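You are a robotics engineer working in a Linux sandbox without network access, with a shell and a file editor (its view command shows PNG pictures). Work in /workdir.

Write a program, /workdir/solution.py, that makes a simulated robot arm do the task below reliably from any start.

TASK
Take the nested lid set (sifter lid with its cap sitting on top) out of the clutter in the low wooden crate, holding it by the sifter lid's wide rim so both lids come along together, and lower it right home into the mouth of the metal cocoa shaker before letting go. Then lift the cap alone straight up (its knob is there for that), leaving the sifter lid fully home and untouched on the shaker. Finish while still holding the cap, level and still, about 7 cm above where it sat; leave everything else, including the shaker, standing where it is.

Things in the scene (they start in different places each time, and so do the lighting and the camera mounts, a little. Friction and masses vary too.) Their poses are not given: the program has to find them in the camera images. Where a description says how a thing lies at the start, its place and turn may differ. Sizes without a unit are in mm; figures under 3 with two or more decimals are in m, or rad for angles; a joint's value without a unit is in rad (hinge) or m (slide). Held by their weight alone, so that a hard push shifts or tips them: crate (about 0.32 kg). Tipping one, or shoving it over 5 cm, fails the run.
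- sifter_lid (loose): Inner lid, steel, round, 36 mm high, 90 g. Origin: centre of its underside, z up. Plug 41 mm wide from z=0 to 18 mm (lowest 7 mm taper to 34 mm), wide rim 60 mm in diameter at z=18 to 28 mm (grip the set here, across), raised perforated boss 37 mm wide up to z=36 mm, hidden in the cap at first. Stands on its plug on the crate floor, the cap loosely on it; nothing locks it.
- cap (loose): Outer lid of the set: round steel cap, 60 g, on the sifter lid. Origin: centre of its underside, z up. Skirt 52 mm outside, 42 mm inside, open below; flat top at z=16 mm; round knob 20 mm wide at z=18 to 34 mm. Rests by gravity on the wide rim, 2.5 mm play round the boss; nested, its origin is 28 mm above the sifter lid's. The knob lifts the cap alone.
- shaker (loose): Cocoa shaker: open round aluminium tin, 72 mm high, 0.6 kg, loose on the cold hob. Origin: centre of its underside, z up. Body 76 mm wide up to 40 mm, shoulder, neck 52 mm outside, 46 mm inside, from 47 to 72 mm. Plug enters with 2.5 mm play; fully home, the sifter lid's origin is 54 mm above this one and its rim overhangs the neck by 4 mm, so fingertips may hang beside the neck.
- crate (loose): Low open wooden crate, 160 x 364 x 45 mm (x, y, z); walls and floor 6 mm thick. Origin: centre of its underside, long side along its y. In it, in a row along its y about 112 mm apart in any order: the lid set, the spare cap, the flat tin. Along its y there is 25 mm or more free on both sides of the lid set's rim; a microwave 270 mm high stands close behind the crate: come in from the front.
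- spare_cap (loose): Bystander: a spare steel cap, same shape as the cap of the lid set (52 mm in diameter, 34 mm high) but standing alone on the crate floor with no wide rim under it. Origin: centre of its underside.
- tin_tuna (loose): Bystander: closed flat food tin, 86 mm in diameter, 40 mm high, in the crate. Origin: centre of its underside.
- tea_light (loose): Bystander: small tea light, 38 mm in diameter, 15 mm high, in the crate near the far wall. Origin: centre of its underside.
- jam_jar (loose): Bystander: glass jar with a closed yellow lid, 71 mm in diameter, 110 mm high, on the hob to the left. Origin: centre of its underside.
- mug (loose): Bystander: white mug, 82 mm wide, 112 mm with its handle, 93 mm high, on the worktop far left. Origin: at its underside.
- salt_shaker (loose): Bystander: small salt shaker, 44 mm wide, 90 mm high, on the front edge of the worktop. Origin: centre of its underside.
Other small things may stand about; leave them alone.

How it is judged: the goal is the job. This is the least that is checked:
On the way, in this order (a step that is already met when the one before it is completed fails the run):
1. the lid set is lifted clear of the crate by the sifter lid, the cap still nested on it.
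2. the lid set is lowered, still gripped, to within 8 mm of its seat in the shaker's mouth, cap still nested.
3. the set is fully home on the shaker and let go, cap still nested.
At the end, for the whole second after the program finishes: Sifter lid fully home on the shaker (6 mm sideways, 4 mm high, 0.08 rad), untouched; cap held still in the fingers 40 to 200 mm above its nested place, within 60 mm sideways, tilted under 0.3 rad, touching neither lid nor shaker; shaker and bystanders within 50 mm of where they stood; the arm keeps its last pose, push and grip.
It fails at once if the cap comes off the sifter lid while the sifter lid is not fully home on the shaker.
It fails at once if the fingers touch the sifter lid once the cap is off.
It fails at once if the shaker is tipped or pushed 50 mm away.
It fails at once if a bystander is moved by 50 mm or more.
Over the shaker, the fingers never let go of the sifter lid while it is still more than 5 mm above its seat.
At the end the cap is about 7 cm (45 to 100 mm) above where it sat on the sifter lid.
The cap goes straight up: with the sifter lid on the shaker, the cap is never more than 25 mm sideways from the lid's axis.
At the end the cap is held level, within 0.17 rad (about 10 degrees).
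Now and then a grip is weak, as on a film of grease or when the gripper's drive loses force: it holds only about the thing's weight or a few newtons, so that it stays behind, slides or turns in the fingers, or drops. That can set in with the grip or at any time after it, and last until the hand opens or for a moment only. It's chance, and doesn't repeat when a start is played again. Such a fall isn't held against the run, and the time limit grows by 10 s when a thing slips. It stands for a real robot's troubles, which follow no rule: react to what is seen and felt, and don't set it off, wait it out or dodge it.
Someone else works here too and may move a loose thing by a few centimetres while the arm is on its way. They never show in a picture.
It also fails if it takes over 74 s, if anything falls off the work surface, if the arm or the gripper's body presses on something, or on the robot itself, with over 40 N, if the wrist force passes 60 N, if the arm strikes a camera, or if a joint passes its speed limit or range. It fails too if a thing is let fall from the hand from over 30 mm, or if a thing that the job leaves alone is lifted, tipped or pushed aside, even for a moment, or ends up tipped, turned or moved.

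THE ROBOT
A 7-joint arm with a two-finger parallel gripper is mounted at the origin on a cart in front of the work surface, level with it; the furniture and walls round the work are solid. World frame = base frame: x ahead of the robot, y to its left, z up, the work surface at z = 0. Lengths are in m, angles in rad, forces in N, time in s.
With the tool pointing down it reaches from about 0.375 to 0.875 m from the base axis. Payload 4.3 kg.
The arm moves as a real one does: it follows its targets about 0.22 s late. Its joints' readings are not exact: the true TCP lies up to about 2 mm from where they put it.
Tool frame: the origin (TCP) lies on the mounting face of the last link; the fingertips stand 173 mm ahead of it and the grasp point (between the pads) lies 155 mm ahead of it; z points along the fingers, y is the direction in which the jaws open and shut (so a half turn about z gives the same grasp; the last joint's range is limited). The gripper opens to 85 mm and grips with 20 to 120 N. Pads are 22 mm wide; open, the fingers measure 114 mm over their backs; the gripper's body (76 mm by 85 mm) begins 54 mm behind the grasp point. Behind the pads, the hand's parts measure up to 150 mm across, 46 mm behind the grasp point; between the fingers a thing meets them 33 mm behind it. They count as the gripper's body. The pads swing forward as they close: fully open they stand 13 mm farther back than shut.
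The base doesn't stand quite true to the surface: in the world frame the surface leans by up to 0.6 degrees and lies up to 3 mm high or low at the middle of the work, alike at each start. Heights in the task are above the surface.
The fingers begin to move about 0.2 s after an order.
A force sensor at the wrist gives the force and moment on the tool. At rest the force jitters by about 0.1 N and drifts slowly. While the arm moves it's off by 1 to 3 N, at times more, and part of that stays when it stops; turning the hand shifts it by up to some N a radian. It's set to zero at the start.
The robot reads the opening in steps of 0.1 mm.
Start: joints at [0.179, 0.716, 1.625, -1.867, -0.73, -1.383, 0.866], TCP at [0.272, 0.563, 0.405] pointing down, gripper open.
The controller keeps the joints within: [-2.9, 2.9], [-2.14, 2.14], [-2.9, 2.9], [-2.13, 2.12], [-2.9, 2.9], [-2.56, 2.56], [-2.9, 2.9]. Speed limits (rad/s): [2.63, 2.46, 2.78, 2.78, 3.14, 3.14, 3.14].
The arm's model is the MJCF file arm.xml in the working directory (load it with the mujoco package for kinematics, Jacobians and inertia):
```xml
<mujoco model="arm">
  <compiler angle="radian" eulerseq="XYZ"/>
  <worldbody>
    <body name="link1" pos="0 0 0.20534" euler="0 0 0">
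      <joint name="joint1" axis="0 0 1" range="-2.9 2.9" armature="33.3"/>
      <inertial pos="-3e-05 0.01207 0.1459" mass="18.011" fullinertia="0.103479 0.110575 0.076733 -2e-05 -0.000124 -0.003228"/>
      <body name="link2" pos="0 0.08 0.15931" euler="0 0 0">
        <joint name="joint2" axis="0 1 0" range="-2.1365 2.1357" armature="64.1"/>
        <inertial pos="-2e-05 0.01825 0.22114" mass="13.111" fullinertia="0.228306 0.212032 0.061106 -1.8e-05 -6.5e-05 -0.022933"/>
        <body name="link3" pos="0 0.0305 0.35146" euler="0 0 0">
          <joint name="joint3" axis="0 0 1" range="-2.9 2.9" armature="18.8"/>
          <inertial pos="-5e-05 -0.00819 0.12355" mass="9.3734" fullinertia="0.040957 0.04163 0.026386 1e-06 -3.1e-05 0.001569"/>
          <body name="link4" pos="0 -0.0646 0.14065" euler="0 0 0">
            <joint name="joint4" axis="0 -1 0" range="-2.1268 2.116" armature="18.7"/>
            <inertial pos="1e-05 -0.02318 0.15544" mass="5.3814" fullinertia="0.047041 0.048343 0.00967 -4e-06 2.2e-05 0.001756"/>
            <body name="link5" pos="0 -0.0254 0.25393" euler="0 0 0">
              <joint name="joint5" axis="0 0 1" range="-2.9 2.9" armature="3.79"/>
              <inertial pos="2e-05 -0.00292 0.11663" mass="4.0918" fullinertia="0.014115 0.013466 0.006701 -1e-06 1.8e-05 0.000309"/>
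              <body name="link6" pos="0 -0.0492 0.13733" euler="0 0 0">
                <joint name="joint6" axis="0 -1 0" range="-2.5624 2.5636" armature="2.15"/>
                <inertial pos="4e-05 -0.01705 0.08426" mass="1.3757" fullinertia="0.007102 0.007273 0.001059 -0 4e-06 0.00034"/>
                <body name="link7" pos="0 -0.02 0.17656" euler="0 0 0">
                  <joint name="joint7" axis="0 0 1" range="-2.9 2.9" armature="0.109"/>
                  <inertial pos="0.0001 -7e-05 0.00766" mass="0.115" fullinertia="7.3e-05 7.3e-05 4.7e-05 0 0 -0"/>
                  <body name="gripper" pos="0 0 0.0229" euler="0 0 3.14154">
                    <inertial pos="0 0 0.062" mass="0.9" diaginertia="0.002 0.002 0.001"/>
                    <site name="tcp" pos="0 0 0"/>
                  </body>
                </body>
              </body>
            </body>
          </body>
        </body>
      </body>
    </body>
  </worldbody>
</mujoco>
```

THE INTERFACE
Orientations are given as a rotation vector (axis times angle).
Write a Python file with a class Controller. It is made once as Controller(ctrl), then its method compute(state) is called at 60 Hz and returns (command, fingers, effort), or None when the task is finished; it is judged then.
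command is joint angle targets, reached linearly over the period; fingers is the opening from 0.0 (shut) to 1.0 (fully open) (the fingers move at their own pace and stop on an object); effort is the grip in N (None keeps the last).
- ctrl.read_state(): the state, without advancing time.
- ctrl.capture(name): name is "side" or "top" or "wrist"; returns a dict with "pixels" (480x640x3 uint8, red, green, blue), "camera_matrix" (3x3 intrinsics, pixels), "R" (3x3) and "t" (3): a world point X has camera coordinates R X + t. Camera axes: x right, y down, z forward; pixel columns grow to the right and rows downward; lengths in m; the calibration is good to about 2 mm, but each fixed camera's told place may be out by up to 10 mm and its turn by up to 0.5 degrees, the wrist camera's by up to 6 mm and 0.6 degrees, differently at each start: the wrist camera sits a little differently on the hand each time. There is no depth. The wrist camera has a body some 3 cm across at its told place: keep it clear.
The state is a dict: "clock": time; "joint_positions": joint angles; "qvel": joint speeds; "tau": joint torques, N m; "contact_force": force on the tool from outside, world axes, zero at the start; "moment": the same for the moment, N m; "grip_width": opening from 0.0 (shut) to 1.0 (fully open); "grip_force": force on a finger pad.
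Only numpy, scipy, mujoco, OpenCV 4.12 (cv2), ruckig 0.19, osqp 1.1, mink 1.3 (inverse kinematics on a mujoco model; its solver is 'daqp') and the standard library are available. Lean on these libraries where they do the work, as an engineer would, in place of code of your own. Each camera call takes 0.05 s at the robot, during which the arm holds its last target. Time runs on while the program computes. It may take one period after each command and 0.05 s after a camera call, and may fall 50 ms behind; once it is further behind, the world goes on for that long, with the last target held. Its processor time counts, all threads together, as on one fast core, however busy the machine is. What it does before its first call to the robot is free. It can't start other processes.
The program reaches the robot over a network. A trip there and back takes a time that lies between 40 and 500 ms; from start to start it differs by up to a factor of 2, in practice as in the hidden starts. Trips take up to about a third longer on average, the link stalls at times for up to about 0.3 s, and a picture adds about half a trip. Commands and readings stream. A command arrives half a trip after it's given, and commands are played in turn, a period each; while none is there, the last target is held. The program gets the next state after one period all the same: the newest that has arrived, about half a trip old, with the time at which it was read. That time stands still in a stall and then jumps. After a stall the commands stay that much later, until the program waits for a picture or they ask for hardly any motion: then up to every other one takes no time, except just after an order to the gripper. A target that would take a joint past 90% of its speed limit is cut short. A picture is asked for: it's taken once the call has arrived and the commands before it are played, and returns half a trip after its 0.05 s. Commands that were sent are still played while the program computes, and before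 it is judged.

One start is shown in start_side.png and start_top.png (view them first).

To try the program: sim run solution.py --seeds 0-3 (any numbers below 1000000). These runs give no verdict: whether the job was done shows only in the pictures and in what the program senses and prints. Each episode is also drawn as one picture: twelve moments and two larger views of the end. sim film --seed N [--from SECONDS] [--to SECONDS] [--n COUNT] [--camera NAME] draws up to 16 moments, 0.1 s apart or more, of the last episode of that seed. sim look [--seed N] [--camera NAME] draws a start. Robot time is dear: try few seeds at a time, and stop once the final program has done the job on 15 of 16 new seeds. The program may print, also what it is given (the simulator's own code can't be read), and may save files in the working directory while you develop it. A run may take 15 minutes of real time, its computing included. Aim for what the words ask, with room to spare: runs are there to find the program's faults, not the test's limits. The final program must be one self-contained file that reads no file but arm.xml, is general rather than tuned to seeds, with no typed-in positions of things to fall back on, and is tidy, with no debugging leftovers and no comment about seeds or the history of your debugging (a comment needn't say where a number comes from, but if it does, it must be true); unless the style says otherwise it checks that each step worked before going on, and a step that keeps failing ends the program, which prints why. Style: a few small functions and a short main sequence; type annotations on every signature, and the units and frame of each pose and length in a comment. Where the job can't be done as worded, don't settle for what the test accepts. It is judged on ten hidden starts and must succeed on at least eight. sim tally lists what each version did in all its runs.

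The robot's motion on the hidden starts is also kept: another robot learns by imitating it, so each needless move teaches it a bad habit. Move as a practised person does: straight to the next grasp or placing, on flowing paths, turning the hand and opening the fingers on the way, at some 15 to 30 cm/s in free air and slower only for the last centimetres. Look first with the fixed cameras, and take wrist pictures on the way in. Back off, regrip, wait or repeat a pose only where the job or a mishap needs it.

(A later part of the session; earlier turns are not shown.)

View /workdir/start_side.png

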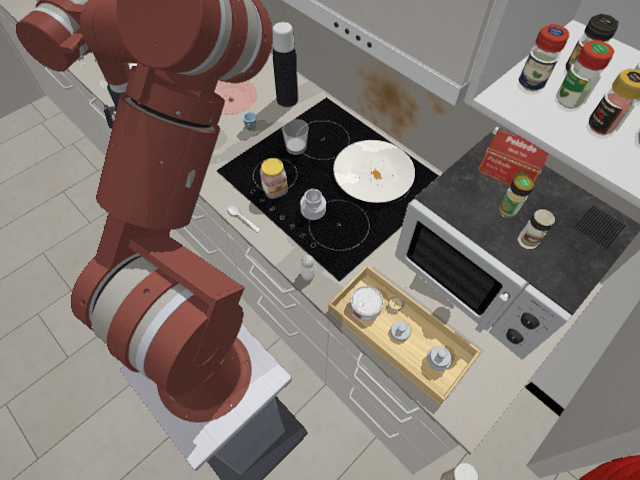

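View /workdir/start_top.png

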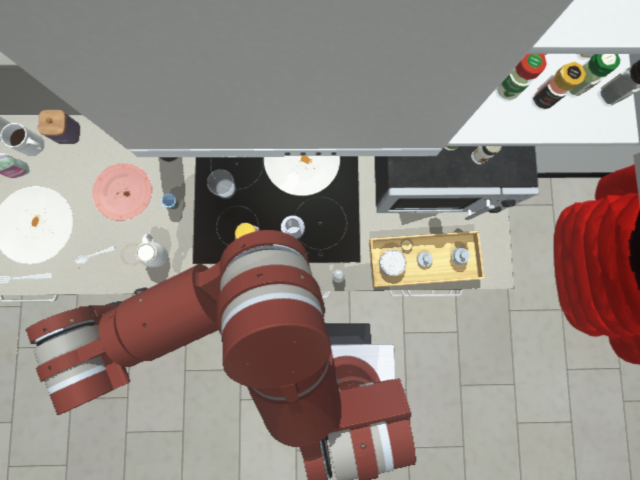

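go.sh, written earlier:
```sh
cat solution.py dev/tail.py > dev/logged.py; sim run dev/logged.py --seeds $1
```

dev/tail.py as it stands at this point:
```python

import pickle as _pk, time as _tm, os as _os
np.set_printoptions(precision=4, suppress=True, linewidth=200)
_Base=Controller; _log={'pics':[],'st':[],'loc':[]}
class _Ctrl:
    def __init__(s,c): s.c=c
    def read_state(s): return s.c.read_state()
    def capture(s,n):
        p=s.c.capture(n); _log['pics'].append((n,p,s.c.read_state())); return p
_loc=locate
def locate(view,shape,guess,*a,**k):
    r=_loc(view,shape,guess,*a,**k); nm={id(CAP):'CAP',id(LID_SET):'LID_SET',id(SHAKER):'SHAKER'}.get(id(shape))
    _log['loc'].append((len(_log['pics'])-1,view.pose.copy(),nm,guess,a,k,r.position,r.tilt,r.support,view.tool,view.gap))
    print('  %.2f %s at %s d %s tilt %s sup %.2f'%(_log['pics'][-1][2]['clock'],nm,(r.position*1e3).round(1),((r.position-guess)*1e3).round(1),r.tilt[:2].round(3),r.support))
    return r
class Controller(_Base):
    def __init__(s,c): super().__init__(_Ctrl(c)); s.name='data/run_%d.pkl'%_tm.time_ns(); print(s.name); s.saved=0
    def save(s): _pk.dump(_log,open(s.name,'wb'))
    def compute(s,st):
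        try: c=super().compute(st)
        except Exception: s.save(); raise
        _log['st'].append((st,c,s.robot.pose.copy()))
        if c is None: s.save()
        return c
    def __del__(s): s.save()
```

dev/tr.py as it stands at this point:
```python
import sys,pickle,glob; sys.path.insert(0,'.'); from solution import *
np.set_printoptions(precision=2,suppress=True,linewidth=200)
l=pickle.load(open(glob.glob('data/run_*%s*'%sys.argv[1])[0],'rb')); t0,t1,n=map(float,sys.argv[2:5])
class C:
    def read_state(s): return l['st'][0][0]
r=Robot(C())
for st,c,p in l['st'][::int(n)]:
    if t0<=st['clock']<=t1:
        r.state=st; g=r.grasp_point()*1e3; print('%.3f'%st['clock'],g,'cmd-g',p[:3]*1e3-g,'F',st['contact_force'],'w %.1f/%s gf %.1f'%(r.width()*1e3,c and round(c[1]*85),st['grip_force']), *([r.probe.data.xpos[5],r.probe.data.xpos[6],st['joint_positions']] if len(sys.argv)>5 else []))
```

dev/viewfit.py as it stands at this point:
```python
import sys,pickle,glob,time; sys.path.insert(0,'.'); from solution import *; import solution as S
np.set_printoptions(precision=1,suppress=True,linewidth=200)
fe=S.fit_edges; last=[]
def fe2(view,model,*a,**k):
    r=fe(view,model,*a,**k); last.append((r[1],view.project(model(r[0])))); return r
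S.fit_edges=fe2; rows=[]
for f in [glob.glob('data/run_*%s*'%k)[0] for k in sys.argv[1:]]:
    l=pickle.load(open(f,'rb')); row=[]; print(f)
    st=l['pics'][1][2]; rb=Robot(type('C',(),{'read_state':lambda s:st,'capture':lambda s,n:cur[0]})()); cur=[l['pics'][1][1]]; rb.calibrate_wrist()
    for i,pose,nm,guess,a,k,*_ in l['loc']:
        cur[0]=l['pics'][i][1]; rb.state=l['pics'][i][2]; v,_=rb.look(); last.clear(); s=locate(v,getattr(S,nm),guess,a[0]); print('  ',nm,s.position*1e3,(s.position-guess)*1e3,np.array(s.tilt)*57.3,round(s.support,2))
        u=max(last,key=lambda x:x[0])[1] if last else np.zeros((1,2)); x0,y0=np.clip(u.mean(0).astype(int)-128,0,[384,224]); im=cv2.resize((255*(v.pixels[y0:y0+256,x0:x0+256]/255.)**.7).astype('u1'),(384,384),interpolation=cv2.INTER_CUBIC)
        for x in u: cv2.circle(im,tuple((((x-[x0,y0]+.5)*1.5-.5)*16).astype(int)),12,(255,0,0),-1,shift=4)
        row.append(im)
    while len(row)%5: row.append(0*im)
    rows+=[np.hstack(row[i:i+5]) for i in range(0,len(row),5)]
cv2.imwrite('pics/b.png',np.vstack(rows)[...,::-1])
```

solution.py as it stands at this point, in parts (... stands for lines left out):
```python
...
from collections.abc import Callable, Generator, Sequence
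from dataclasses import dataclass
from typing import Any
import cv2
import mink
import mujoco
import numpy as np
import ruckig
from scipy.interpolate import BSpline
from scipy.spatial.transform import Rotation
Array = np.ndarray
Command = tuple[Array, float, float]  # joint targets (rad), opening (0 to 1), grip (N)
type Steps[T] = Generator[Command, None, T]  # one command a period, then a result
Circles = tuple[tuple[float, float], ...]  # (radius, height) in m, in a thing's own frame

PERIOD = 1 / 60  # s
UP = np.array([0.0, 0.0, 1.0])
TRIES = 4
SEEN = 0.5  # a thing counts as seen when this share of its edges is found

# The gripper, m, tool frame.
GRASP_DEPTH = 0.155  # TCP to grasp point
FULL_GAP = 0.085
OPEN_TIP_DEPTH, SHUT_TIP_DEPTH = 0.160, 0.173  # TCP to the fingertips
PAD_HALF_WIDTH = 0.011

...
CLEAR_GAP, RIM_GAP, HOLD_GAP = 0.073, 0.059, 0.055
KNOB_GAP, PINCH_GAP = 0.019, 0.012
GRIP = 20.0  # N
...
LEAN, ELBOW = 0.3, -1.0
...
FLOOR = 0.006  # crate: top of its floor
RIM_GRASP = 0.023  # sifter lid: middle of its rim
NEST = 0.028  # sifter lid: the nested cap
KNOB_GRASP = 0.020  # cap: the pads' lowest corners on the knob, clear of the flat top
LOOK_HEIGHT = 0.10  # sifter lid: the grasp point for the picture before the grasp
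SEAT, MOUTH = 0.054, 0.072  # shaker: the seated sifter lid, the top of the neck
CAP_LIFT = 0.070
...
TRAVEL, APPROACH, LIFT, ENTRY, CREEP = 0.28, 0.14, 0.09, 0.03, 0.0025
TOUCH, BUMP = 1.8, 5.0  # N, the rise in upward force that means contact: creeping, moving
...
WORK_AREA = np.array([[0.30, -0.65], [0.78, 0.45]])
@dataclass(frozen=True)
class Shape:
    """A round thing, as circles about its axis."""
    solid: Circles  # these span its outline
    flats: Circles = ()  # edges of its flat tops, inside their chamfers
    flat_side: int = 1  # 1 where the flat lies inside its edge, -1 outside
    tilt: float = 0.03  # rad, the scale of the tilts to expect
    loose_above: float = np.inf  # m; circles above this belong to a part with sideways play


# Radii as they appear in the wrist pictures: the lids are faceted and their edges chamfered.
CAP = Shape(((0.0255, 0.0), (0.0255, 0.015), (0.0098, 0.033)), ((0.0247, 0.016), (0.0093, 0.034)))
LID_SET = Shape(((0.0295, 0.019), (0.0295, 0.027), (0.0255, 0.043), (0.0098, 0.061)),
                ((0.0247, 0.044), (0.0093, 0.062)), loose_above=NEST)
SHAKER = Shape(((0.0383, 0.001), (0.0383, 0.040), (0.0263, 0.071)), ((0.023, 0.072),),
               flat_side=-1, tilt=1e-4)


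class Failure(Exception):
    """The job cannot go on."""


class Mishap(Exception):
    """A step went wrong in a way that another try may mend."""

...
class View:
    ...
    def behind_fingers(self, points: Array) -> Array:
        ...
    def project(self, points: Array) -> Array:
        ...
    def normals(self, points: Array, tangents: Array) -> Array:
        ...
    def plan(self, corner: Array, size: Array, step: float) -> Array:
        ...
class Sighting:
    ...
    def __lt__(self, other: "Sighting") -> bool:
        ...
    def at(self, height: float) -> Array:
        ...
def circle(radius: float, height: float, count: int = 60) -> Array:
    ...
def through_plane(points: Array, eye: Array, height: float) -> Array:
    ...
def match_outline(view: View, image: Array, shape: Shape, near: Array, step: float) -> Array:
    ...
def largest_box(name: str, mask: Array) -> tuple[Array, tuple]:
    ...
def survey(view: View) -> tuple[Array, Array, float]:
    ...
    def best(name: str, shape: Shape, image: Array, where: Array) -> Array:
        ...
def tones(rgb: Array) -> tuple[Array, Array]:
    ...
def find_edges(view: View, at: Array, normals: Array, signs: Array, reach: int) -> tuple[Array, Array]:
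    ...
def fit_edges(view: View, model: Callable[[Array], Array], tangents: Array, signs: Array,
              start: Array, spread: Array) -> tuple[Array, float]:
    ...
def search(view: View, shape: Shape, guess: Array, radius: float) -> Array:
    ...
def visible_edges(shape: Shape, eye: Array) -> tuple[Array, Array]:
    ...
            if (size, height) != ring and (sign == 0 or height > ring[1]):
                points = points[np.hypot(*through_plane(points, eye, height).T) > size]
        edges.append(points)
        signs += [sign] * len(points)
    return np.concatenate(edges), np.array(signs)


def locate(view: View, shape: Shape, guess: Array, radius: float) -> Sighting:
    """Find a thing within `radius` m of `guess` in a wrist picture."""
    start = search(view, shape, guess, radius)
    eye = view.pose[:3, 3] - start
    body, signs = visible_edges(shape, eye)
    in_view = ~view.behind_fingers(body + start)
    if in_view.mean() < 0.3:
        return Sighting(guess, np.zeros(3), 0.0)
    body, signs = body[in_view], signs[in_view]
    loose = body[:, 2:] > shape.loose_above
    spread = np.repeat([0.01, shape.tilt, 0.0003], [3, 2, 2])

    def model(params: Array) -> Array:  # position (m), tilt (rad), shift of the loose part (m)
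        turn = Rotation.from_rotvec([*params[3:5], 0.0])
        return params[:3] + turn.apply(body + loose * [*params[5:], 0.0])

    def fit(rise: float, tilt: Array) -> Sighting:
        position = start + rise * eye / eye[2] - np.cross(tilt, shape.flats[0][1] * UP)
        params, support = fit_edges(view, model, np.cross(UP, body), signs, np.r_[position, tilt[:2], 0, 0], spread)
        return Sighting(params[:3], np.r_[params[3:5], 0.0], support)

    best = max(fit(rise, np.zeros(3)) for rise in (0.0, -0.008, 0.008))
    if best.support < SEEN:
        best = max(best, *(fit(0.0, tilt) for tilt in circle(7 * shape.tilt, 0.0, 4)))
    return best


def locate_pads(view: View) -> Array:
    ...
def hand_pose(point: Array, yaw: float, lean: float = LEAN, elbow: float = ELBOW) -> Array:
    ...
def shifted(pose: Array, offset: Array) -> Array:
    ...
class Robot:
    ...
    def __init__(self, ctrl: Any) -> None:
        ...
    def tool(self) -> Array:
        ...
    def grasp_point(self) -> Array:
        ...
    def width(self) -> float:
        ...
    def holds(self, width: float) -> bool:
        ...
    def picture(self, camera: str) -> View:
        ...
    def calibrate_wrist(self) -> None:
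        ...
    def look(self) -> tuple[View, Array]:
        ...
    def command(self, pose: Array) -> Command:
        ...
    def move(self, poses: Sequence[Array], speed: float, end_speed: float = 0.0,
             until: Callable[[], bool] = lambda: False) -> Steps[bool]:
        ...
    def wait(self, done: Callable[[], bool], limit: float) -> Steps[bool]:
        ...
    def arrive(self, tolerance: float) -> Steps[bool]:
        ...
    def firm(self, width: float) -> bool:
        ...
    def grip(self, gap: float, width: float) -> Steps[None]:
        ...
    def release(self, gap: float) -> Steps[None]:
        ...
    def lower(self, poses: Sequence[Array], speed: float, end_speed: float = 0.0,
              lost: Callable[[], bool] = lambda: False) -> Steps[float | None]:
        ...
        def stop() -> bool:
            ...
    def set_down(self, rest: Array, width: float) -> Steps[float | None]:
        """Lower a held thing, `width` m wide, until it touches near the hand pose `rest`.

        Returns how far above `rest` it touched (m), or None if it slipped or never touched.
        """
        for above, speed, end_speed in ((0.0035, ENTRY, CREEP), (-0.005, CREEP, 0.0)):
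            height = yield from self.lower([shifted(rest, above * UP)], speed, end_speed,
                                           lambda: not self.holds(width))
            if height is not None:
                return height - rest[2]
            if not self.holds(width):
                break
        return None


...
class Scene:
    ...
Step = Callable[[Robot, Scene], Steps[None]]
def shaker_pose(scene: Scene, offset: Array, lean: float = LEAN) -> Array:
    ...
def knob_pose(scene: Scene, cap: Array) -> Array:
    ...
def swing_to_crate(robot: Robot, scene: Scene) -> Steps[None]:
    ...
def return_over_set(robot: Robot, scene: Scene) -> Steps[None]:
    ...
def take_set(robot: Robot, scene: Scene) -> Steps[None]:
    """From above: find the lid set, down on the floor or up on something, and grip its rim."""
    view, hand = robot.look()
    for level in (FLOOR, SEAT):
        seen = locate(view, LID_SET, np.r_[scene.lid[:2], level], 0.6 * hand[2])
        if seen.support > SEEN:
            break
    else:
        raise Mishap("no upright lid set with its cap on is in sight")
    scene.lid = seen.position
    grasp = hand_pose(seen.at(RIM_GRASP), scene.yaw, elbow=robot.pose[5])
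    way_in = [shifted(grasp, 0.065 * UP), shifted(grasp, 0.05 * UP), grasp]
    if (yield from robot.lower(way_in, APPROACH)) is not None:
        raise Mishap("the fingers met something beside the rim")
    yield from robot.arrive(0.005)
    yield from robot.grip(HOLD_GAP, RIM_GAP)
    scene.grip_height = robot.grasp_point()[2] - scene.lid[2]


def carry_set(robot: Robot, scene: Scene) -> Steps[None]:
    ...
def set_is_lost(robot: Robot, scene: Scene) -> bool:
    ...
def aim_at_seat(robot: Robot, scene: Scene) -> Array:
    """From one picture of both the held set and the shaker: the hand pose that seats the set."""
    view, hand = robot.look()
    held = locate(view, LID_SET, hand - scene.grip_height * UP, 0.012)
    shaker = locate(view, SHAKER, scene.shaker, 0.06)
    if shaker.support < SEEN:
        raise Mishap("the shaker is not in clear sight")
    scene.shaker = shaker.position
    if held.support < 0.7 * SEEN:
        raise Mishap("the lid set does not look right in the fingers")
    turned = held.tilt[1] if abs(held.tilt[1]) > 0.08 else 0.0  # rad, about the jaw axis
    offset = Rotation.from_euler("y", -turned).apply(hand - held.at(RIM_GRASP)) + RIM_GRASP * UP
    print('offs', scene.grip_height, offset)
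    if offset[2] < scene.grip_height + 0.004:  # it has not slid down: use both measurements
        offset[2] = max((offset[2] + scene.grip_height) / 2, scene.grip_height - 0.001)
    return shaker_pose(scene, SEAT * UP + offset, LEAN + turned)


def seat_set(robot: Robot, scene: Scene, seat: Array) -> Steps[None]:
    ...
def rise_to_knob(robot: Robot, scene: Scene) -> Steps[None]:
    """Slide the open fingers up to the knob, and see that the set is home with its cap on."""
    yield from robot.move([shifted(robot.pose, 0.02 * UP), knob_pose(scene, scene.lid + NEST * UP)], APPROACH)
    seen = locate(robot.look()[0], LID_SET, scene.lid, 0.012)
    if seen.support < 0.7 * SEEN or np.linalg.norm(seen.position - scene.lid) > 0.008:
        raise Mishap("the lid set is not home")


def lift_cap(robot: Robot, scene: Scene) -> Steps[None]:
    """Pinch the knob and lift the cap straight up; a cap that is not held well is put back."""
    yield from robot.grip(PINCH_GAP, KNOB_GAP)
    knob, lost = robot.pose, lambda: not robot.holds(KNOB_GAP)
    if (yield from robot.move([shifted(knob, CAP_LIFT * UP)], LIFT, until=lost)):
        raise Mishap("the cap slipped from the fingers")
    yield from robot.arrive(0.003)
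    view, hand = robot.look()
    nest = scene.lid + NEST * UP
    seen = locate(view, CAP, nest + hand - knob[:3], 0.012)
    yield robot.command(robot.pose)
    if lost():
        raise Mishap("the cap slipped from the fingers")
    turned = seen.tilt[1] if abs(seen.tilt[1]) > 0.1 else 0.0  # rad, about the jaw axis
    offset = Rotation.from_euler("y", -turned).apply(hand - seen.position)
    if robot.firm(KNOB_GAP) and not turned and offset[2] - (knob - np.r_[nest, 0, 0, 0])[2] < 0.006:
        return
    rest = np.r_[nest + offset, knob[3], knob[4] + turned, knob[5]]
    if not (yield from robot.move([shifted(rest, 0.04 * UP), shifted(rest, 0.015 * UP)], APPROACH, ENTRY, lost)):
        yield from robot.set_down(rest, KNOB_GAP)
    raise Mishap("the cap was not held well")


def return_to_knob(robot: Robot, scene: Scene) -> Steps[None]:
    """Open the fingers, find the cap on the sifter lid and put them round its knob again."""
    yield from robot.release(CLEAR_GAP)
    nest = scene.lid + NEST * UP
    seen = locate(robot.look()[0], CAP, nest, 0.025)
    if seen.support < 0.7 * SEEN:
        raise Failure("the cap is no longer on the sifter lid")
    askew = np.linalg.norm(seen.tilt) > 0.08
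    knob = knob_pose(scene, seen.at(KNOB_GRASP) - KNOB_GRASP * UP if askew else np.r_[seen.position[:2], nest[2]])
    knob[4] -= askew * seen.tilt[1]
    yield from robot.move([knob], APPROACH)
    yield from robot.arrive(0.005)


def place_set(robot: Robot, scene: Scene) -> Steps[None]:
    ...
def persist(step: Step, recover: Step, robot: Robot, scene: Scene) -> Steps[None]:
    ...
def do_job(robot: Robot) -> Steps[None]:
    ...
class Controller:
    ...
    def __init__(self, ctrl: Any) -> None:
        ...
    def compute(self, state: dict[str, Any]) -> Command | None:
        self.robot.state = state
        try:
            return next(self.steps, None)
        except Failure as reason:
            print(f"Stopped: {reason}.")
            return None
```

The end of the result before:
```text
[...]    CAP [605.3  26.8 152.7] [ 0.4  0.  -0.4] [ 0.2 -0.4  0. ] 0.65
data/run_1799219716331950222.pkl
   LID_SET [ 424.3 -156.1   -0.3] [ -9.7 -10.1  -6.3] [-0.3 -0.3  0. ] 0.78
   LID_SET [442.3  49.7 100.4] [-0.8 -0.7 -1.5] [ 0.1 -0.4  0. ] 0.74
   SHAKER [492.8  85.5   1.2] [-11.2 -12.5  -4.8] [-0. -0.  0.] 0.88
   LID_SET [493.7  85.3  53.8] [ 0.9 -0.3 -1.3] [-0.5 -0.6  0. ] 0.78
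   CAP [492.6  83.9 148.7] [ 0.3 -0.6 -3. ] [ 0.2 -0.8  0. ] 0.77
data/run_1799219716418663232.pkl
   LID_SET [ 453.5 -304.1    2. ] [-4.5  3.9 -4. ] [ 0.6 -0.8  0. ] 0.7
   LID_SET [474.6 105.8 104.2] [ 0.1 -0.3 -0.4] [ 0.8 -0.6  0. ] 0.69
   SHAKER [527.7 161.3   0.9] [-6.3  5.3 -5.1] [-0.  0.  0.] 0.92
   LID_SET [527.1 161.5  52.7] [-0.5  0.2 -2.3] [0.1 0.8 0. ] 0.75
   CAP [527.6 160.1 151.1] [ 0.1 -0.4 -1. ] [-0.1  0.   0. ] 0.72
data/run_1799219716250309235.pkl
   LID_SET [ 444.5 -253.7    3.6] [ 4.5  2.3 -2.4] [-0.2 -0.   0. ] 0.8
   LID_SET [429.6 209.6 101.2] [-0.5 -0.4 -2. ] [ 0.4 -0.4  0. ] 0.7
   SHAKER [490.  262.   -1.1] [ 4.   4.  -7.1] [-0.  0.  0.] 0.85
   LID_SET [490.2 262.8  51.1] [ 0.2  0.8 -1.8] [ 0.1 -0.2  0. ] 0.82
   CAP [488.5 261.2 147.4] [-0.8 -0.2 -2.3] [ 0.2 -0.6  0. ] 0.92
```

```bash
cd /workdir; python dev/tr.py 331950222 8.3 11 3; python - <<'E'
s=open('solution.py').read()
def rep(a,b):
    global s
    assert s.count(a)==1,(a,s.count(a)); s=s.replace(a,b)
for a,b in (("0.0295","0.0291"),("0.0255","0.0252"),("0.0247","0.0244"),("0.0093","0.0092"),("0.0098","0.0097")): s=s.replace(a,b)
rep("flat_side=-1, tilt=1e-4)\n","""flat_side=-1, tilt=1e-4)
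SEATED = Shape(SHAKER.solid[:2] + tuple((r, h + SEAT) for r, h in LID_SET.solid),
               tuple((r, h + SEAT) for r, h in LID_SET.flats), tilt=1e-4, loose_above=MOUTH)
""")
rep('''    if offset[2] < scene.grip_height + 0.004:  # it has not slid down: use both measurements
        offset[2] = max((offset[2] + scene.grip_height) / 2, scene.grip_height - 0.001)''','''    offset[2] = max(offset[2], scene.grip_height - 0.003)  # it can have slid down, but not up''')
rep('''    seen = locate(robot.look()[0], LID_SET, scene.lid, 0.012)
    if seen.support < 0.7 * SEEN or np.linalg.norm(seen.position - scene.lid) > 0.008:
        raise Mishap("the lid set is not home")
''','''    seen = locate(robot.look()[0], SEATED, scene.shaker, 0.012)
    if seen.support < SEEN or np.linalg.norm(seen.position - scene.shaker) > 0.008:
        raise Mishap("the lid set is not home")
''')
rep('''    for level in (FLOOR, SEAT):
        seen = locate(view, LID_SET, np.r_[scene.lid[:2], level], 0.6 * hand[2])
        if seen.support > SEEN:
            break
    else:
        raise Mishap("no upright lid set with its cap on is in sight")
    scene.lid = seen.position
    grasp = hand_pose(seen.at(RIM_GRASP), scene.yaw, elbow=robot.pose[5])
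''','''    for shape, level, lid_height in ((LID_SET, FLOOR, 0.0), (SEATED, scene.shaker[2], SEAT), (LID_SET, SEAT, 0.0)):
        seen = locate(view, shape, np.r_[scene.lid[:2], level], 0.6 * hand[2])
        if seen.support > SEEN:
            break
    else:
        raise Mishap("no upright lid set with its cap on is in sight")
    scene.lid = seen.at(lid_height)
    grasp = hand_pose(seen.at(lid_height + RIM_GRASP), scene.yaw, elbow=robot.pose[5])
''')
open('solution.py','w').write(s)
t=open('dev/tail.py').read().replace("id(SHAKER):'SHAKER'","id(SHAKER):'SHAKER',id(SEATED):'SEATED'"); open('dev/tail.py','w').write(t)
E
cat > dev/cross.py <<'E'
import sys,pickle,glob,time; sys.path.insert(0,'.'); from solution import *; import solution as S
np.set_printoptions(precision=1,suppress=True,linewidth=200)
for f in sorted(glob.glob('data/run_*')):
    l=pickle.load(open(f,'rb')); cur=[l['pics'][1][1]]; st=l['pics'][1][2]
    rb=Robot(type('C',(),{'read_state':lambda s:st,'capture':lambda s,n:cur[0]})()); rb.calibrate_wrist()
    def view(j): i=l['loc'][j][0]; cur[0]=l['pics'][i][1]; rb.state=l['pics'][i][2]; return rb.look()[0]
    def show(t,v,sh,g,r): s=locate(v,sh,g,r); print('  ',t,(s.position-g)*1e3,s.tilt[:2]*57.3,round(s.support,2))
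    if len(l['loc'])<4: continue
    print(f); sh=l['loc'][2][6]; lid=l['loc'][0][6]; v=view(3)
    show('seated',v,SEATED,sh,.012); show('cap on',v,CAP,sh+[0,0,.082],.025); show('FALSE floor on seated',v,LID_SET,np.r_[sh[:2],.006],.1)
    show('FALSE lid on open shaker',view(2),LID_SET,np.r_[sh[:2],.006],.03);show('FALSE seated on open shaker',view(2),SEATED,sh,.03)
    for dy in (.11,-.11): show('FALSE neighbour',view(0),LID_SET,lid+[0,dy,0],.04); show('FALSE neighbour high',view(0),LID_SET,lid+[0,dy,.05],.04)
E
python dev/cross.py
```

```text
8.342 [490.15  83.5  113.99] cmd-g [  3.47   2.62 -13.86] F [-0.92 -0.77 -1.2 ] w 58.8/55 gf 24.1
8.383 [491.77  85.3  110.51] cmd-g [  1.86   0.82 -11.63] F [-0.69 -0.68 -1.59] w 58.8/55 gf 24.1
8.442 [492.04  86.72 105.92] cmd-g [ 1.59 -0.6  -8.29] F [-0.74 -1.1  -2.28] w 58.8/55 gf 24.1
8.492 [491.53  87.   103.01] cmd-g [ 2.1  -0.88 -6.63] F [-1.51 -1.45 -2.41] w 58.8/55 gf 24.1
8.542 [491.48  87.02 101.27] cmd-g [ 2.15 -0.9  -6.14] F [-1.57 -0.94 -2.13] w 58.8/55 gf 24.1
8.592 [491.82  87.09 100.32] cmd-g [ 1.8  -0.97 -6.44] F [-1.6  -1.12 -2.4 ] w 58.8/55 gf 24.1
8.642 [492.42  87.17  99.8 ] cmd-g [ 1.21 -1.05 -7.17] F [-1.4  -1.45 -1.75] w 58.8/55 gf 24.1
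8.683 [492.98  87.13  99.45] cmd-g [ 0.65 -1.02 -8.07] F [-1.54 -0.93 -1.59] w 58.8/55 gf 24.1
8.733 [493.53  87.02  98.85] cmd-g [ 0.1  -0.9  -8.72] F [-1.28 -1.16 -2.04] w 58.8/55 gf 24.1
8.792 [493.91  86.8   97.73] cmd-g [-0.28 -0.68 -8.86] F [-1.47 -1.26 -1.27] w 58.8/55 gf 24.1
8.842 [494.02  86.62  96.42] cmd-g [-0.39 -0.51 -8.79] F [-1.85 -1.23 -1.18] w 58.8/55 gf 24.1
8.892 [494.02  86.49  94.87] cmd-g [-0.39 -0.38 -8.49] F [-1.7  -0.98 -1.55] w 58.8/55 gf 24.1
8.942 [493.99  86.38  93.27] cmd-g [-0.37 -0.26 -8.14] F [-1.77 -0.96 -1.86] w 58.8/55 gf 24.1
8.992 [493.97  86.29  91.69] cmd-g [-0.34 -0.17 -7.79] F [-2.1  -1.05 -1.4 ] w 58.8/55 gf 24.1
9.033 [493.96  86.25  90.45] cmd-g [-0.34 -0.13 -7.37] F [-2.01 -1.01 -1.92] w 58.8/55 gf 24.1
9.083 [494.03  86.24  89.07] cmd-g [-0.41 -0.12 -6.27] F [-1.63 -1.03 -1.83] w 58.8/55 gf 24.1
9.142 [494.13  86.27  87.57] cmd-g [-0.5  -0.15 -4.95] F [-1.52 -1.47 -1.83] w 58.8/55 gf 24.1
9.192 [494.27  86.34  86.4 ] cmd-g [-0.65 -0.22 -3.95] F [-1.49 -1.04 -1.96] w 58.8/55 gf 24.1
9.233 [494.39  86.39  85.49] cmd-g [-0.77 -0.27 -3.22] F [-1.55 -0.9  -1.9 ] w 58.8/55 gf 24.1
9.283 [494.47  86.41  84.57] cmd-g [-0.84 -0.29 -2.47] F [-1.52 -1.25 -1.88] w 58.8/55 gf 24.1
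9.342 [494.51  86.35  83.77] cmd-g [-0.89 -0.23 -1.85] F [-1.56 -0.91 -1.61] w 58.8/55 gf 24.1
9.383 [494.53  86.32  83.39] cmd-g [-0.9  -0.21 -1.65] F [-1.9  -1.07 -1.54] w 58.8/55 gf 24.1
9.433 [494.58  86.35  83.12] cmd-g [-0.95 -0.23 -1.55] F [-1.59 -0.79 -1.49] w 58.8/55 gf 24.1
9.492 [494.66  86.48  82.94] cmd-g [-1.04 -0.36 -1.54] F [-1.76 -1.15 -1.67] w 58.8/55 gf 24.1
9.533 [494.74  86.58  82.85] cmd-g [-1.12 -0.46 -1.63] F [-1.73 -1.24 -1.57] w 58.8/55 gf 24.1
9.583 [494.83  86.71  82.76] cmd-g [-1.2  -0.59 -1.71] F [-1.68 -1.15 -1.64] w 58.8/55 gf 24.1
9.617 [494.86  86.76  82.66] cmd-g [-1.23 -0.64 -1.79] F [-1.85 -1.09 -1.58] w 58.8/55 gf 24.1
9.617 [494.86  86.76  82.66] cmd-g [-1.23 -0.64 -1.97] F [-1.85 -1.09 -1.58] w 58.8/55 gf 24.1
9.742 [494.9   86.78  82.18] cmd-g [-1.27 -0.66 -1.66] F [-1.56 -1.11 -1.63] w 58.8/55 gf 24.1
9.792 [494.88  86.76  81.95] cmd-g [-1.25 -0.64 -1.6 ] F [-1.78 -1.1  -1.51] w 58.8/55 gf 24.1
9.833 [494.87  86.7   81.77] cmd-g [-1.24 -0.58 -1.6 ] F [-1.7  -1.06 -1.63] w 58.8/55 gf 24.1
9.892 [494.73  86.6   81.54] cmd-g [-1.1  -0.48 -1.54] F [-1.69 -1.   -1.8 ] w 58.8/55 gf 24.1
9.942 [494.42  86.44  81.32] cmd-g [-0.79 -0.32 -1.5 ] F [-1.77 -1.32 -1.04] w 59.2/55 gf 9.2
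9.992 [494.33  86.34  81.26] cmd-g [-0.7  -0.22 -1.46] F [ 0.17  3.09 21.84] w 58.8/55 gf 23.2
10.042 [494.43  86.36  81.29] cmd-g [-0.8  -0.25 -1.26] F [-5.47  1.24 19.02] w 58.8/55 gf 23.1
10.092 [494.5   86.31  81.3 ] cmd-g [-0.88 -0.2  -0.52] F [-4.91  0.93 17.75] w 58.8/55 gf 23.0
10.142 [494.56  86.29  81.25] cmd-g [-0.93 -0.18  0.3 ] F [-6.03  1.81 23.19] w 58.8/55 gf 23.4
10.183 [494.62  86.26  81.2 ] cmd-g [-0.99 -0.15  0.61] F [-7.21  2.12 28.57] w 58.8/55 gf 23.8
10.242 [494.73  86.16  81.16] cmd-g [-1.1  -0.04  0.65] F [-7.53  3.04 32.55] w 58.8/73 gf 24.1
10.292 [494.79  86.1   81.16] cmd-g [-1.16  0.01  0.65] F [-6.98  3.54 31.95] w 58.8/73 gf 24.1
10.333 [494.83  86.09  81.19] cmd-g [-1.2   0.03  0.62] F [-6.09  3.93 29.81] w 58.8/73 gf 23.9
10.392 [494.81  86.08  81.18] cmd-g [-1.19  0.04  0.63] F [-6.03  4.01 29.89] w 58.8/73 gf 23.9
10.442 [494.82  86.07  81.17] cmd-g [-1.19  0.05  0.64] F [-5.94  3.92 29.89] w 58.8/73 gf 23.9
10.492 [494.82  86.07  81.19] cmd-g [-1.19  0.05  0.62] F [-6.18  3.73 29.71] w 58.8/73 gf 23.9
10.542 [494.83  86.06  81.19] cmd-g [-1.21  0.05  0.62] F [-5.47  3.18 29.48] w 58.8/73 gf 23.9
10.592 [494.74  86.08  81.06] cmd-g [-1.11  0.04  0.75] F [-2.74 -1.17 -0.8 ] w 61.2/73 gf 0.0
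10.642 [494.75  86.05  81.1 ] cmd-g [-1.12  0.07  0.71] F [-1.72 -0.98 -0.36] w 68.1/73 gf 0.0
10.683 [494.68  85.96  81.1 ] cmd-g [-1.05  0.16  0.96] F [-1.68 -0.84 -0.21] w 72.5/73 gf 0.0
10.742 [494.44  85.68  81.1 ] cmd-g [-0.82  0.43  2.03] F [-1.57 -0.91 -0.12] w 73.0/73 gf 0.0
10.792 [494.22  85.39  81.1 ] cmd-g [-0.65  0.72  4.55] F [-1.73 -1.15  0.01] w 73.0/73 gf 0.0
10.833 [494.04  85.2   81.1 ] cmd-g [-0.66  0.89  8.78] F [-1.73 -1.28  0.05] w 73.0/73 gf 0.0
10.892 [493.7   84.98  81.06] cmd-g [-0.76  1.08 14.39] F [-1.74 -1.18  0.13] w 73.0/73 gf 0.0
10.933 [493.48  84.86  81.12] cmd-g [-1.31  1.13 20.61] F [-1.76 -1.17 -0.17] w 73.0/73 gf 0.0
10.983 [493.37  84.79  81.45] cmd-g [-2.25  1.11 26.62] F [-1.59 -0.98 -0.23] w 73.0/73 gf 0.0
data/run_1799219256239188196.pkl
   seated [ 0.1 -0.4 -1.8] [0. 0.] 0.9
   cap on [ 1.  -1.2 -0.7] [-0.3 -0.1] 0.83
   FALSE floor on seated [-4.1  5.4 12.4] [ -1.2 -11.5] 0.25
   FALSE lid on open shaker [3.4 6.3 6.1] [ 1.7 -1.1] 0.49
   FALSE seated on open shaker [ -9.7 -10.6   1.3] [-0.  0.] 0.38
   FALSE neighbour [ 18.4 -19.1 -15.9] [0.2 0.9] 0.3
   FALSE neighbour high [ 16.  -38.5   7.3] [-3.3  0.7] 0.31
   FALSE neighbour [-13.9   2.9 -31.9] [ 0.1 -0.1] 0.54
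   FALSE neighbour high [ 2.8 24.1  2.3] [ -1.  -11.5] 0.3
data/run_1799219256934026546.pkl
   seated [ 0.9 -0.3 -0.9] [-0.  0.] 0.86
   cap on [ 0.9  0.2 -0.4] [0.3 0.1] 0.76
   FALSE floor on seated [-3.  11.  -0.5] [12.8 -0.2] 0.28
   FALSE lid on open shaker [5.3 6.4 9.9] [ 2.  -0.7] 0.45
   FALSE seated on open shaker [-0.1 -0.2 -1.4] [ 0. -0.] 0.61
   FALSE neighbour [ 12.7 -13.6  -1.2] [-11.8  -1. ] 0.23
   FALSE neighbour high [  0.1 -23.5   8. ] [-11.9   0.1] 0.22
   FALSE neighbour [17.8 23.9  2.3] [-0.1  0.1] 0.21
   FALSE neighbour high [-11.1  -1.6  10.7] [-0.1 -0.2] 0.13
data/run_1799219716250309235.pkl
   seated [ 0.5 -0.2 -0.2] [-0. -0.] 0.87
   cap on [0.  0.6 0.3] [-0.  -0.1] 0.87
   FALSE floor on seated [-1.   9.1 -8.3] [11.1 -1.7] 0.25
   FALSE lid on open shaker [ 2.9  0.5 -1.7] [-10.7   1.3] 0.38
   FALSE seated on open shaker [-9.1 -8.1  1.9] [-0.  0.] 0.32
   FALSE neighbour [ -8.6 -18.4   9.5] [-0.1 12.5] 0.13
   FALSE neighbour high [ 22.1 -35.6   2.8] [  1.6 -13.5] 0.15
   FALSE neighbour [-12.   -2.8 -27.3] [ 0.2 -0.2] 0.59
   FALSE neighbour high [11.4 39.2 -1.8] [  0.8 -13. ] 0.23
data/run_1799219716331950222.pkl
   seated [0.1 0.1 0.1] [-0.  0.] 0.89
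   cap on [0.8 0.  0.7] [-0.5 -0.3] 0.85
   FALSE floor on seated [ -2.1 -12.5  -5.7] [-11.   -0.9] 0.26
   FALSE lid on open shaker [7.1 5.1 2.2] [ 1.5 -9.5] 0.33
   FALSE seated on open shaker [-0.1 -0.4 -1.1] [ 0. -0.] 0.56
   FALSE neighbour [ 27.6 -31.3  -6.4] [-12.8  -0.9] 0.43
   FALSE neighbour high [ 11.4 -23.3   3.3] [-1.1  1. ] 0.41
   FALSE neighbour [8.1 4.9 0.7] [-8.7  2.5] 0.28
   FALSE neighbour high [13.5 29.9 -7.2] [ -4.3 -10.6] 0.35
data/run_1799219716339535915.pkl
   seated [ 0.3 -0.2 -1.1] [-0.  0.] 0.83
   cap on [-0.1  0.1  0.9] [-0.3  1.3] 0.75
   FALSE floor on seated [ 1.2 -1.2 38.2] [-1.8 -8.7] 0.46
   FALSE lid on open shaker [3.  6.3 6.2] [ 1.2 -1.5] 0.52
   FALSE seated on open shaker [-0.1 -0.1 -1.5] [ 0. -0.] 0.54
   FALSE neighbour [-0.1 13.5 -1.5] [11.2 -0. ] 0.17
   FALSE neighbour high [ 21.5 -34.3   6.1] [  0.6 -11.3] 0.3
   FALSE neighbour [-13.6   2.7 -29.3] [0.1 0. ] 0.55
   FALSE neighbour high [ 0.4 17.6 -4.6] [ -2.6 -12.7] 0.29
data/run_1799219716418663232.pkl
   seated [ 0.4 -0.1 -1. ] [-0. -0.] 0.85
   cap on [ 0.1 -0.2 -0.5] [-0.2  0.5] 0.77
   FALSE floor on seated [-1.  10.2  0.4] [11.5  0.3] 0.25
   FALSE lid on open shaker [ 3.6  9.2 10.4] [ 3.8 -1.6] 0.46
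   FALSE seated on open shaker [-0.  -0.1 -0.8] [ 0. -0.] 0.59
   FALSE neighbour [-10.9   0.7   4.5] [  0.2 -11.9] 0.13
   FALSE neighbour high [ 10.7 -22.7  -0.3] [  0.2 -11.8] 0.3
   FALSE neighbour [ 13.2   0.3 -27.6] [0.  0.1] 0.56
   FALSE neighbour high [ 5.9 28.   6.1] [-0.1 13.3] 0.2
```

```bash
cd /workdir; python dev/tr.py 331950222 9.85 10.06 1; python - <<'E'
s=open('solution.py').read()
def rep(a,b):
    global s
    assert s.count(a)==1,(a,s.count(a)); s=s.replace(a,b)
rep("SEEN = 0.5  # a thing counts as seen when this share of its edges is found\n","")
rep("    loose_above: float","    enough: float = 0.5  # it counts as seen when this share of its edges is found\n    loose_above: float")
rep("flat_side=-1, tilt=1e-4)","flat_side=-1, tilt=1e-4, enough=0.35)")
rep("tilt=1e-4, loose_above=MOUTH","tilt=1e-4, enough=0.65, loose_above=MOUTH")
rep('''radius: float) -> Sighting:
    """Find a thing within `radius` m of `guess` in a wrist picture."""''','''radius: float) -> Sighting | None:
    """Find a thing within `radius` m of `guess`, and at about its height, in a wrist picture."""''')
rep("        return Sighting(guess, np.zeros(3), 0.0)","        return None")
rep("        return Sighting(params[:3], np.r_[params[3:5], 0.0], support)","        return Sighting(params[:3], np.r_[params[3:5], 0.0], support * (abs(params[2] - guess[2]) < 0.018))")
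rep("    if best.support < SEEN:","    if best.support < CLEARLY:")
rep("    return best\n\n\ndef locate_pads","    return best if best.support > shape.enough else None\n\n\ndef locate_pads")
rep("TRIES = 4\n","TRIES = 4\nCLEARLY = 0.62  # the share of its edges that a thing in plain sight shows at least\n")
rep("        if seen.support > SEEN:","        if seen:")
rep('''    if shaker.support < SEEN:
        raise Mishap("the shaker is not in clear sight")
    scene.shaker = shaker.position
    if held.support < 0.7 * SEEN:''','''    if shaker:
        scene.shaker = shaker.position
    if not shaker or shaker.support < CLEARLY:
        raise Mishap("the shaker is not in plain sight")
    if not held:''')
rep("if seen.support < SEEN or np","if not seen or np")
rep("    if seen.support < 0.7 * SEEN:","    if not seen:")
rep('''    turned = seen.tilt[1] if abs''','''    if not seen:
        raise Failure("the cap does not look right in the fingers")
    turned = seen.tilt[1] if abs''')
open('solution.py','w').write(s)
t=open('dev/tail.py').read().replace("    _log['loc'].append","    if r is None:\n        _log['loc'].append((len(_log['pics'])-1,view.pose.copy(),nm,guess,a,k,None)); print('  %.2f'%_log['pics'][-1][2]['clock'],nm,'NOT FOUND',guess); return r\n    _log['loc'].append")
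t=t.replace("        if c is None: s.save()","""        if c is None:
            s.save(); S=[x[0] for x in _log['st']]
            print('weak at',[(round(x['clock'],2),round(x['grip_force'],1)) for i,x in enumerate(S) if i>15 and 1e-3<x['grip_force']<17 and S[i-12]['grip_force']>17 and _log['st'][i-10][1][1]<.7][:8])""")
open('dev/tail.py','w').write(t)
t=open('dev/viewfit.py').read().replace("s=locate(v,getattr(S,nm),guess,a[0]);","s=locate(v,getattr(S,nm),guess,a[0]) or Sighting(guess,np.zeros(3),0);"); open('dev/viewfit.py','w').write(t)
E
sh dev/go.sh 5-12
```

```text
9.858 [494.84  86.68  81.67] cmd-g [-1.22 -0.56 -1.56] F [-1.5  -0.94 -1.64] w 58.8/55 gf 24.1
9.867 [494.84  86.66  81.65] cmd-g [-1.21 -0.54 -1.59] F [-1.69 -0.89 -1.6 ] w 58.8/55 gf 24.1
9.892 [494.73  86.6   81.54] cmd-g [-1.1  -0.48 -1.54] F [-1.69 -1.   -1.8 ] w 58.8/55 gf 24.1
9.900 [494.69  86.57  81.5 ] cmd-g [-1.06 -0.45 -1.56] F [-1.7  -1.07 -1.71] w 58.9/55 gf 20.5
9.925 [494.53  86.49  81.4 ] cmd-g [-0.9  -0.37 -1.52] F [-1.86 -1.27 -0.96] w 59.2/55 gf 9.4
9.942 [494.42  86.44  81.32] cmd-g [-0.79 -0.32 -1.5 ] F [-1.77 -1.32 -1.04] w 59.2/55 gf 9.2
9.958 [494.38  86.37  81.31] cmd-g [-0.75 -0.25 -1.52] F [-1.92  2.36 16.42] w 58.8/55 gf 22.9
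9.975 [494.34  86.34  81.28] cmd-g [-0.71 -0.22 -1.49] F [ 0.14  2.68 20.23] w 58.8/55 gf 23.1
9.992 [494.33  86.34  81.26] cmd-g [-0.7  -0.22 -1.46] F [ 0.17  3.09 21.84] w 58.8/55 gf 23.2
10.008 [494.36  86.37  81.26] cmd-g [-0.73 -0.25 -1.44] F [-1.82  1.96 21.05] w 58.8/55 gf 23.2
10.025 [494.4   86.38  81.27] cmd-g [-0.77 -0.26 -1.38] F [-3.8   1.56 20.41] w 58.8/55 gf 23.2
10.042 [494.43  86.36  81.29] cmd-g [-0.8  -0.25 -1.26] F [-5.47  1.24 19.02] w 58.8/55 gf 23.1
10.050 [494.44  86.35  81.29] cmd-g [-0.81 -0.23 -1.05] F [-5.07  0.69 18.29] w 58.8/55 gf 23.1
seed 5: ran (18.24 s, 0.18 s of it while the program computed)
  peaks (forces smoothed over 0.04 s; joint_speed as a share of its limit): {'wrist_N': 22.75, 'joint_speed': 0.41}
  printed:
    data/run_1799220142279736041.pkl
      5.00 LID_SET at [ 455.7 -349.7    4.2] d [-0.3 -1.7 -1.8] tilt [ 0.009 -0.007] sup 0.73
      8.78 LID_SET at [474.3   4.1 102.7] d [-0.9 -0.5 -0.1] tilt [ 0.006 -0.013] sup 0.64
      8.78 SHAKER at [530.9  44.5   1.6] d [-1.1 -5.5 -4.4] tilt [-0.  0.] sup 1.00
    offs 0.02452193086695256 [0.0012 0.0006 0.0246]
    touch -0.0012850863803604146
      14.60 SEATED at [530.9  44.9   0.9] d [ 0.   0.4 -0.7] tilt [ 0. -0.] sup 0.87
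      16.87 CAP at [530.4  43.  152.5] d [-0.1 -0.9  0.5] tilt [-0.01   0.008] sup 0.78
    weak at []
seed 6: ran (17.59 s, 0.2 s of it while the program computed)
  peaks (forces smoothed over 0.04 s; joint_speed as a share of its limit): {'wrist_N': 10.7, 'joint_speed': 0.45}
  printed:
    data/run_1799220144407274474.pkl
      4.65 LID_SET at [ 439.6 -232.9    2.9] d [-10.4  -4.9  -3.1] tilt [-0.002 -0.003] sup 0.78
      8.36 LID_SET at [492.5  85.1 102.5] d [-0.3 -0.9  0.8] tilt [-0.002 -0.013] sup 0.74
      8.36 SHAKER at [539.2 125.4   0.9] d [-14.8  -8.6  -5.1] tilt [-0.  0.] sup 0.95
    offs 0.024263885509429806 [0.0006 0.0009 0.0235]
    touch -0.0005093183532277612
      13.83 SEATED at [539.5 125.5   0.7] d [ 0.3  0.1 -0.2] tilt [-0. -0.] sup 0.86
      16.22 CAP at [538.5 124.7 153.2] d [-0.6 -0.3  1.5] tilt [-0.005  0.011] sup 0.81
    weak at []
seed 7: ran (18.36 s, 0.17 s of it while the program computed)
  peaks (forces smoothed over 0.04 s; joint_speed as a share of its limit): {'wrist_N': 32.32, 'joint_speed': 0.42}
  printed:
    data/run_1799220144113917468.pkl
      4.85 LID_SET at [ 455.3 -323.4    4.1] d [ 1.3 -5.4 -1.9] tilt [-0.001 -0.005] sup 0.76
      9.01 LID_SET at [486.1 131.9 103.1] d [-0.5 -0.4  0.2] tilt [-0.001 -0.003] sup 0.68
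      9.01 SHAKER at [545.7 172.3   0.1] d [-0.3 -7.7 -5.9] tilt [-0.  0.] sup 0.94
    offs 0.02447816516980536 [0.0006 0.0004 0.0243]
    touch -0.0007332810064800827
      14.85 SEATED at [546.2 172.3   0.1] d [0.5 0.  0. ] tilt [-0. -0.] sup 0.80
      16.98 CAP at [545.8 171.6 151.6] d [ 0.2 -0.5  1.3] tilt [-0.015  0.011] sup 0.79
    weak at []
seed 8: ran (18.74 s, 0.16 s of it while the program computed)
  peaks (forces smoothed over 0.04 s; joint_speed as a share of its limit): {'wrist_N': 19.01, 'joint_speed': 0.41}
  printed:
    data/run_1799220143466952743.pkl
      5.12 LID_SET at [ 458.6 -348.7    3.6] d [ 0.6 13.3 -2.4] tilt [-0.003 -0.006] sup 0.80
      9.05 LID_SET at [420.5  46.4 104.6] d [-0.4 -0.2  0.6] tilt [-0.006 -0.015] sup 0.75
      9.05 SHAKER at [472.9 105.5   1.1] d [-1.1 13.5 -4.9] tilt [-0.  0.] sup 0.81
    offs 0.0243351817773299 [0.0007 0.     0.0237]
    touch -0.0017464527667454405
      15.26 SEATED at [472.8 105.8  -0.4] d [-0.1  0.3 -1.5] tilt [ 0. -0.] sup 0.88
      17.38 CAP at [473.5 104.2 150.9] d [ 0.2 -0.6  0. ] tilt [-0.011 -0.006] sup 0.83
    weak at []
seed 9: ran (18.33 s, 0.19 s of it while the program computed)
  peaks (forces smoothed over 0.04 s; joint_speed as a share of its limit): {'wrist_N': 29.49, 'joint_speed': 0.41}
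  printed:
    data/run_1799220243407810117.pkl
      4.98 LID_SET at [ 431.8 -373.4    4.4] d [  7.8 -11.4  -1.6] tilt [-0.006 -0.015] sup 0.83
      9.35 LID_SET at [407.8 128.9 102.8] d [-2.  -0.7  0.5] tilt [ 0.002 -0.01 ] sup 0.73
      9.35 SHAKER at [474.3 165.8  -0.3] d [ 8.3 -8.2 -6.3] tilt [-0. -0.] sup 0.91
    offs 0.024540971075686854 [0.0023 0.0007 0.0241]
    touch -0.0003188927663999169
      14.75 SEATED at [474.5 165.7  -0.7] d [ 0.1 -0.1 -0.4] tilt [-0. -0.] sup 0.92
      16.93 CAP at [474.9 165.6 151. ] d [ 0.6 -0.1  0.8] tilt [ 0.004 -0.02 ] sup 0.93
    weak at []
seed 10: ran (18.21 s, 0.18 s of it while the program computed)
  peaks (forces smoothed over 0.04 s; joint_speed as a share of its limit): {'wrist_N': 20.36, 'joint_speed': 0.44}
  printed:
    data/run_1799220248474782511.pkl
      4.80 LID_SET at [ 448.8 -302.7    4.1] d [  2.8 -12.7  -1.9] tilt [ 0.003 -0.013] sup 0.73
      8.78 LID_SET at [462.7  18.2 102.3] d [-2.1 -0.7 -0.7] tilt [ 0.004 -0.017] sup 0.64
      8.78 SHAKER at [520.7  53.    1.6] d [  0.7 -13.   -4.4] tilt [-0.  0.] sup 1.00
    offs 0.024649846684905868 [0.0025 0.0008 0.0254]
    touch -0.001758504472803818
      14.62 SEATED at [521.   53.    1.3] d [ 0.3  0.  -0.3] tilt [-0. -0.] sup 0.84
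      16.83 CAP at [519.5  52.  151.2] d [-0.7 -0.7 -0. ] tilt [-0.019  0.02 ] sup 0.66
    weak at []
seed 11: ran (19.55 s, 0.21 s of it while the program computed)
  peaks (forces smoothed over 0.04 s; joint_speed as a share of its limit): {'wrist_N': 20.73, 'joint_speed': 0.4}
  printed:
    data/run_1799220254729592797.pkl
      5.35 LID_SET at [ 450.8 -421.6    4.1] d [-11.2  -3.6  -1.9] tilt [-0.008 -0.01 ] sup 0.81
      10.16 LID_SET at [525.6 190.7 104.7] d [-0.3 -0.8  1.5] tilt [-0.018 -0.02 ] sup 0.75
      10.16 SHAKER at [572.4 230.5   0.3] d [-9.6 -9.5 -5.7] tilt [ 0. -0.] sup 0.76
    offs 0.024461830015538207 [0.0007 0.0004 0.0229]
    touch -0.0009993241728609853
      15.96 SEATED at [572.3 230.4   0.9] d [-0.1 -0.1  0.7] tilt [-0. -0.] sup 0.71
      18.16 CAP at [572.4 230.4 151.1] d [ 0.  -0.5  0.9] tilt [-0.003  0.008] sup 0.72
    weak at []
seed 12: ran (18.11 s, 0.16 s of it while the program computed)
  peaks (forces smoothed over 0.04 s; joint_speed as a share of its limit): {'wrist_N': 17.88, 'joint_speed': 0.43}
  printed:
    data/run_1799220259244790579.pkl
      4.81 LID_SET at [ 462.  -298.6    4. ] d [ 4.  -4.6 -2. ] tilt [ 0.004 -0.004] sup 0.79
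      8.97 LID_SET at [500.8 137.1 103.2] d [-1.6 -0.4  0.4] tilt [ 0.01  -0.003] sup 0.68
      8.97 SHAKER at [568.  179.7   0.8] d [ 6.  -6.3 -5.2] tilt [-0. -0.] sup 0.95
    offs 0.024648572012088716 [0.0017 0.0007 0.0243]
    touch -0.0012660051489995217
      14.58 SEATED at [568.2 179.9   0. ] d [ 0.3  0.3 -0.8] tilt [-0. -0.] sup 0.86
      16.73 CAP at [567.7 179.3 152.5] d [-0.1 -0.3  1.8] tilt [-0.003  0.01 ] sup 0.81
    weak at []
seed 5 drawn, picture: /workdir/pics/film_24_5.png
seed 6 drawn, picture: /workdir/pics/film_24_6.png
seed 7 drawn, picture: /workdir/pics/film_24_7.png
seed 8 drawn, picture: /workdir/pics/film_24_8.png
seed 9 drawn, picture: /workdir/pics/film_24_9.png
seed 10 drawn, picture: /workdir/pics/film_24_10.png
seed 11 drawn, picture: /workdir/pics/film_24_11.png
seed 12 drawn, picture: /workdir/pics/film_24_12.png
8 run
```

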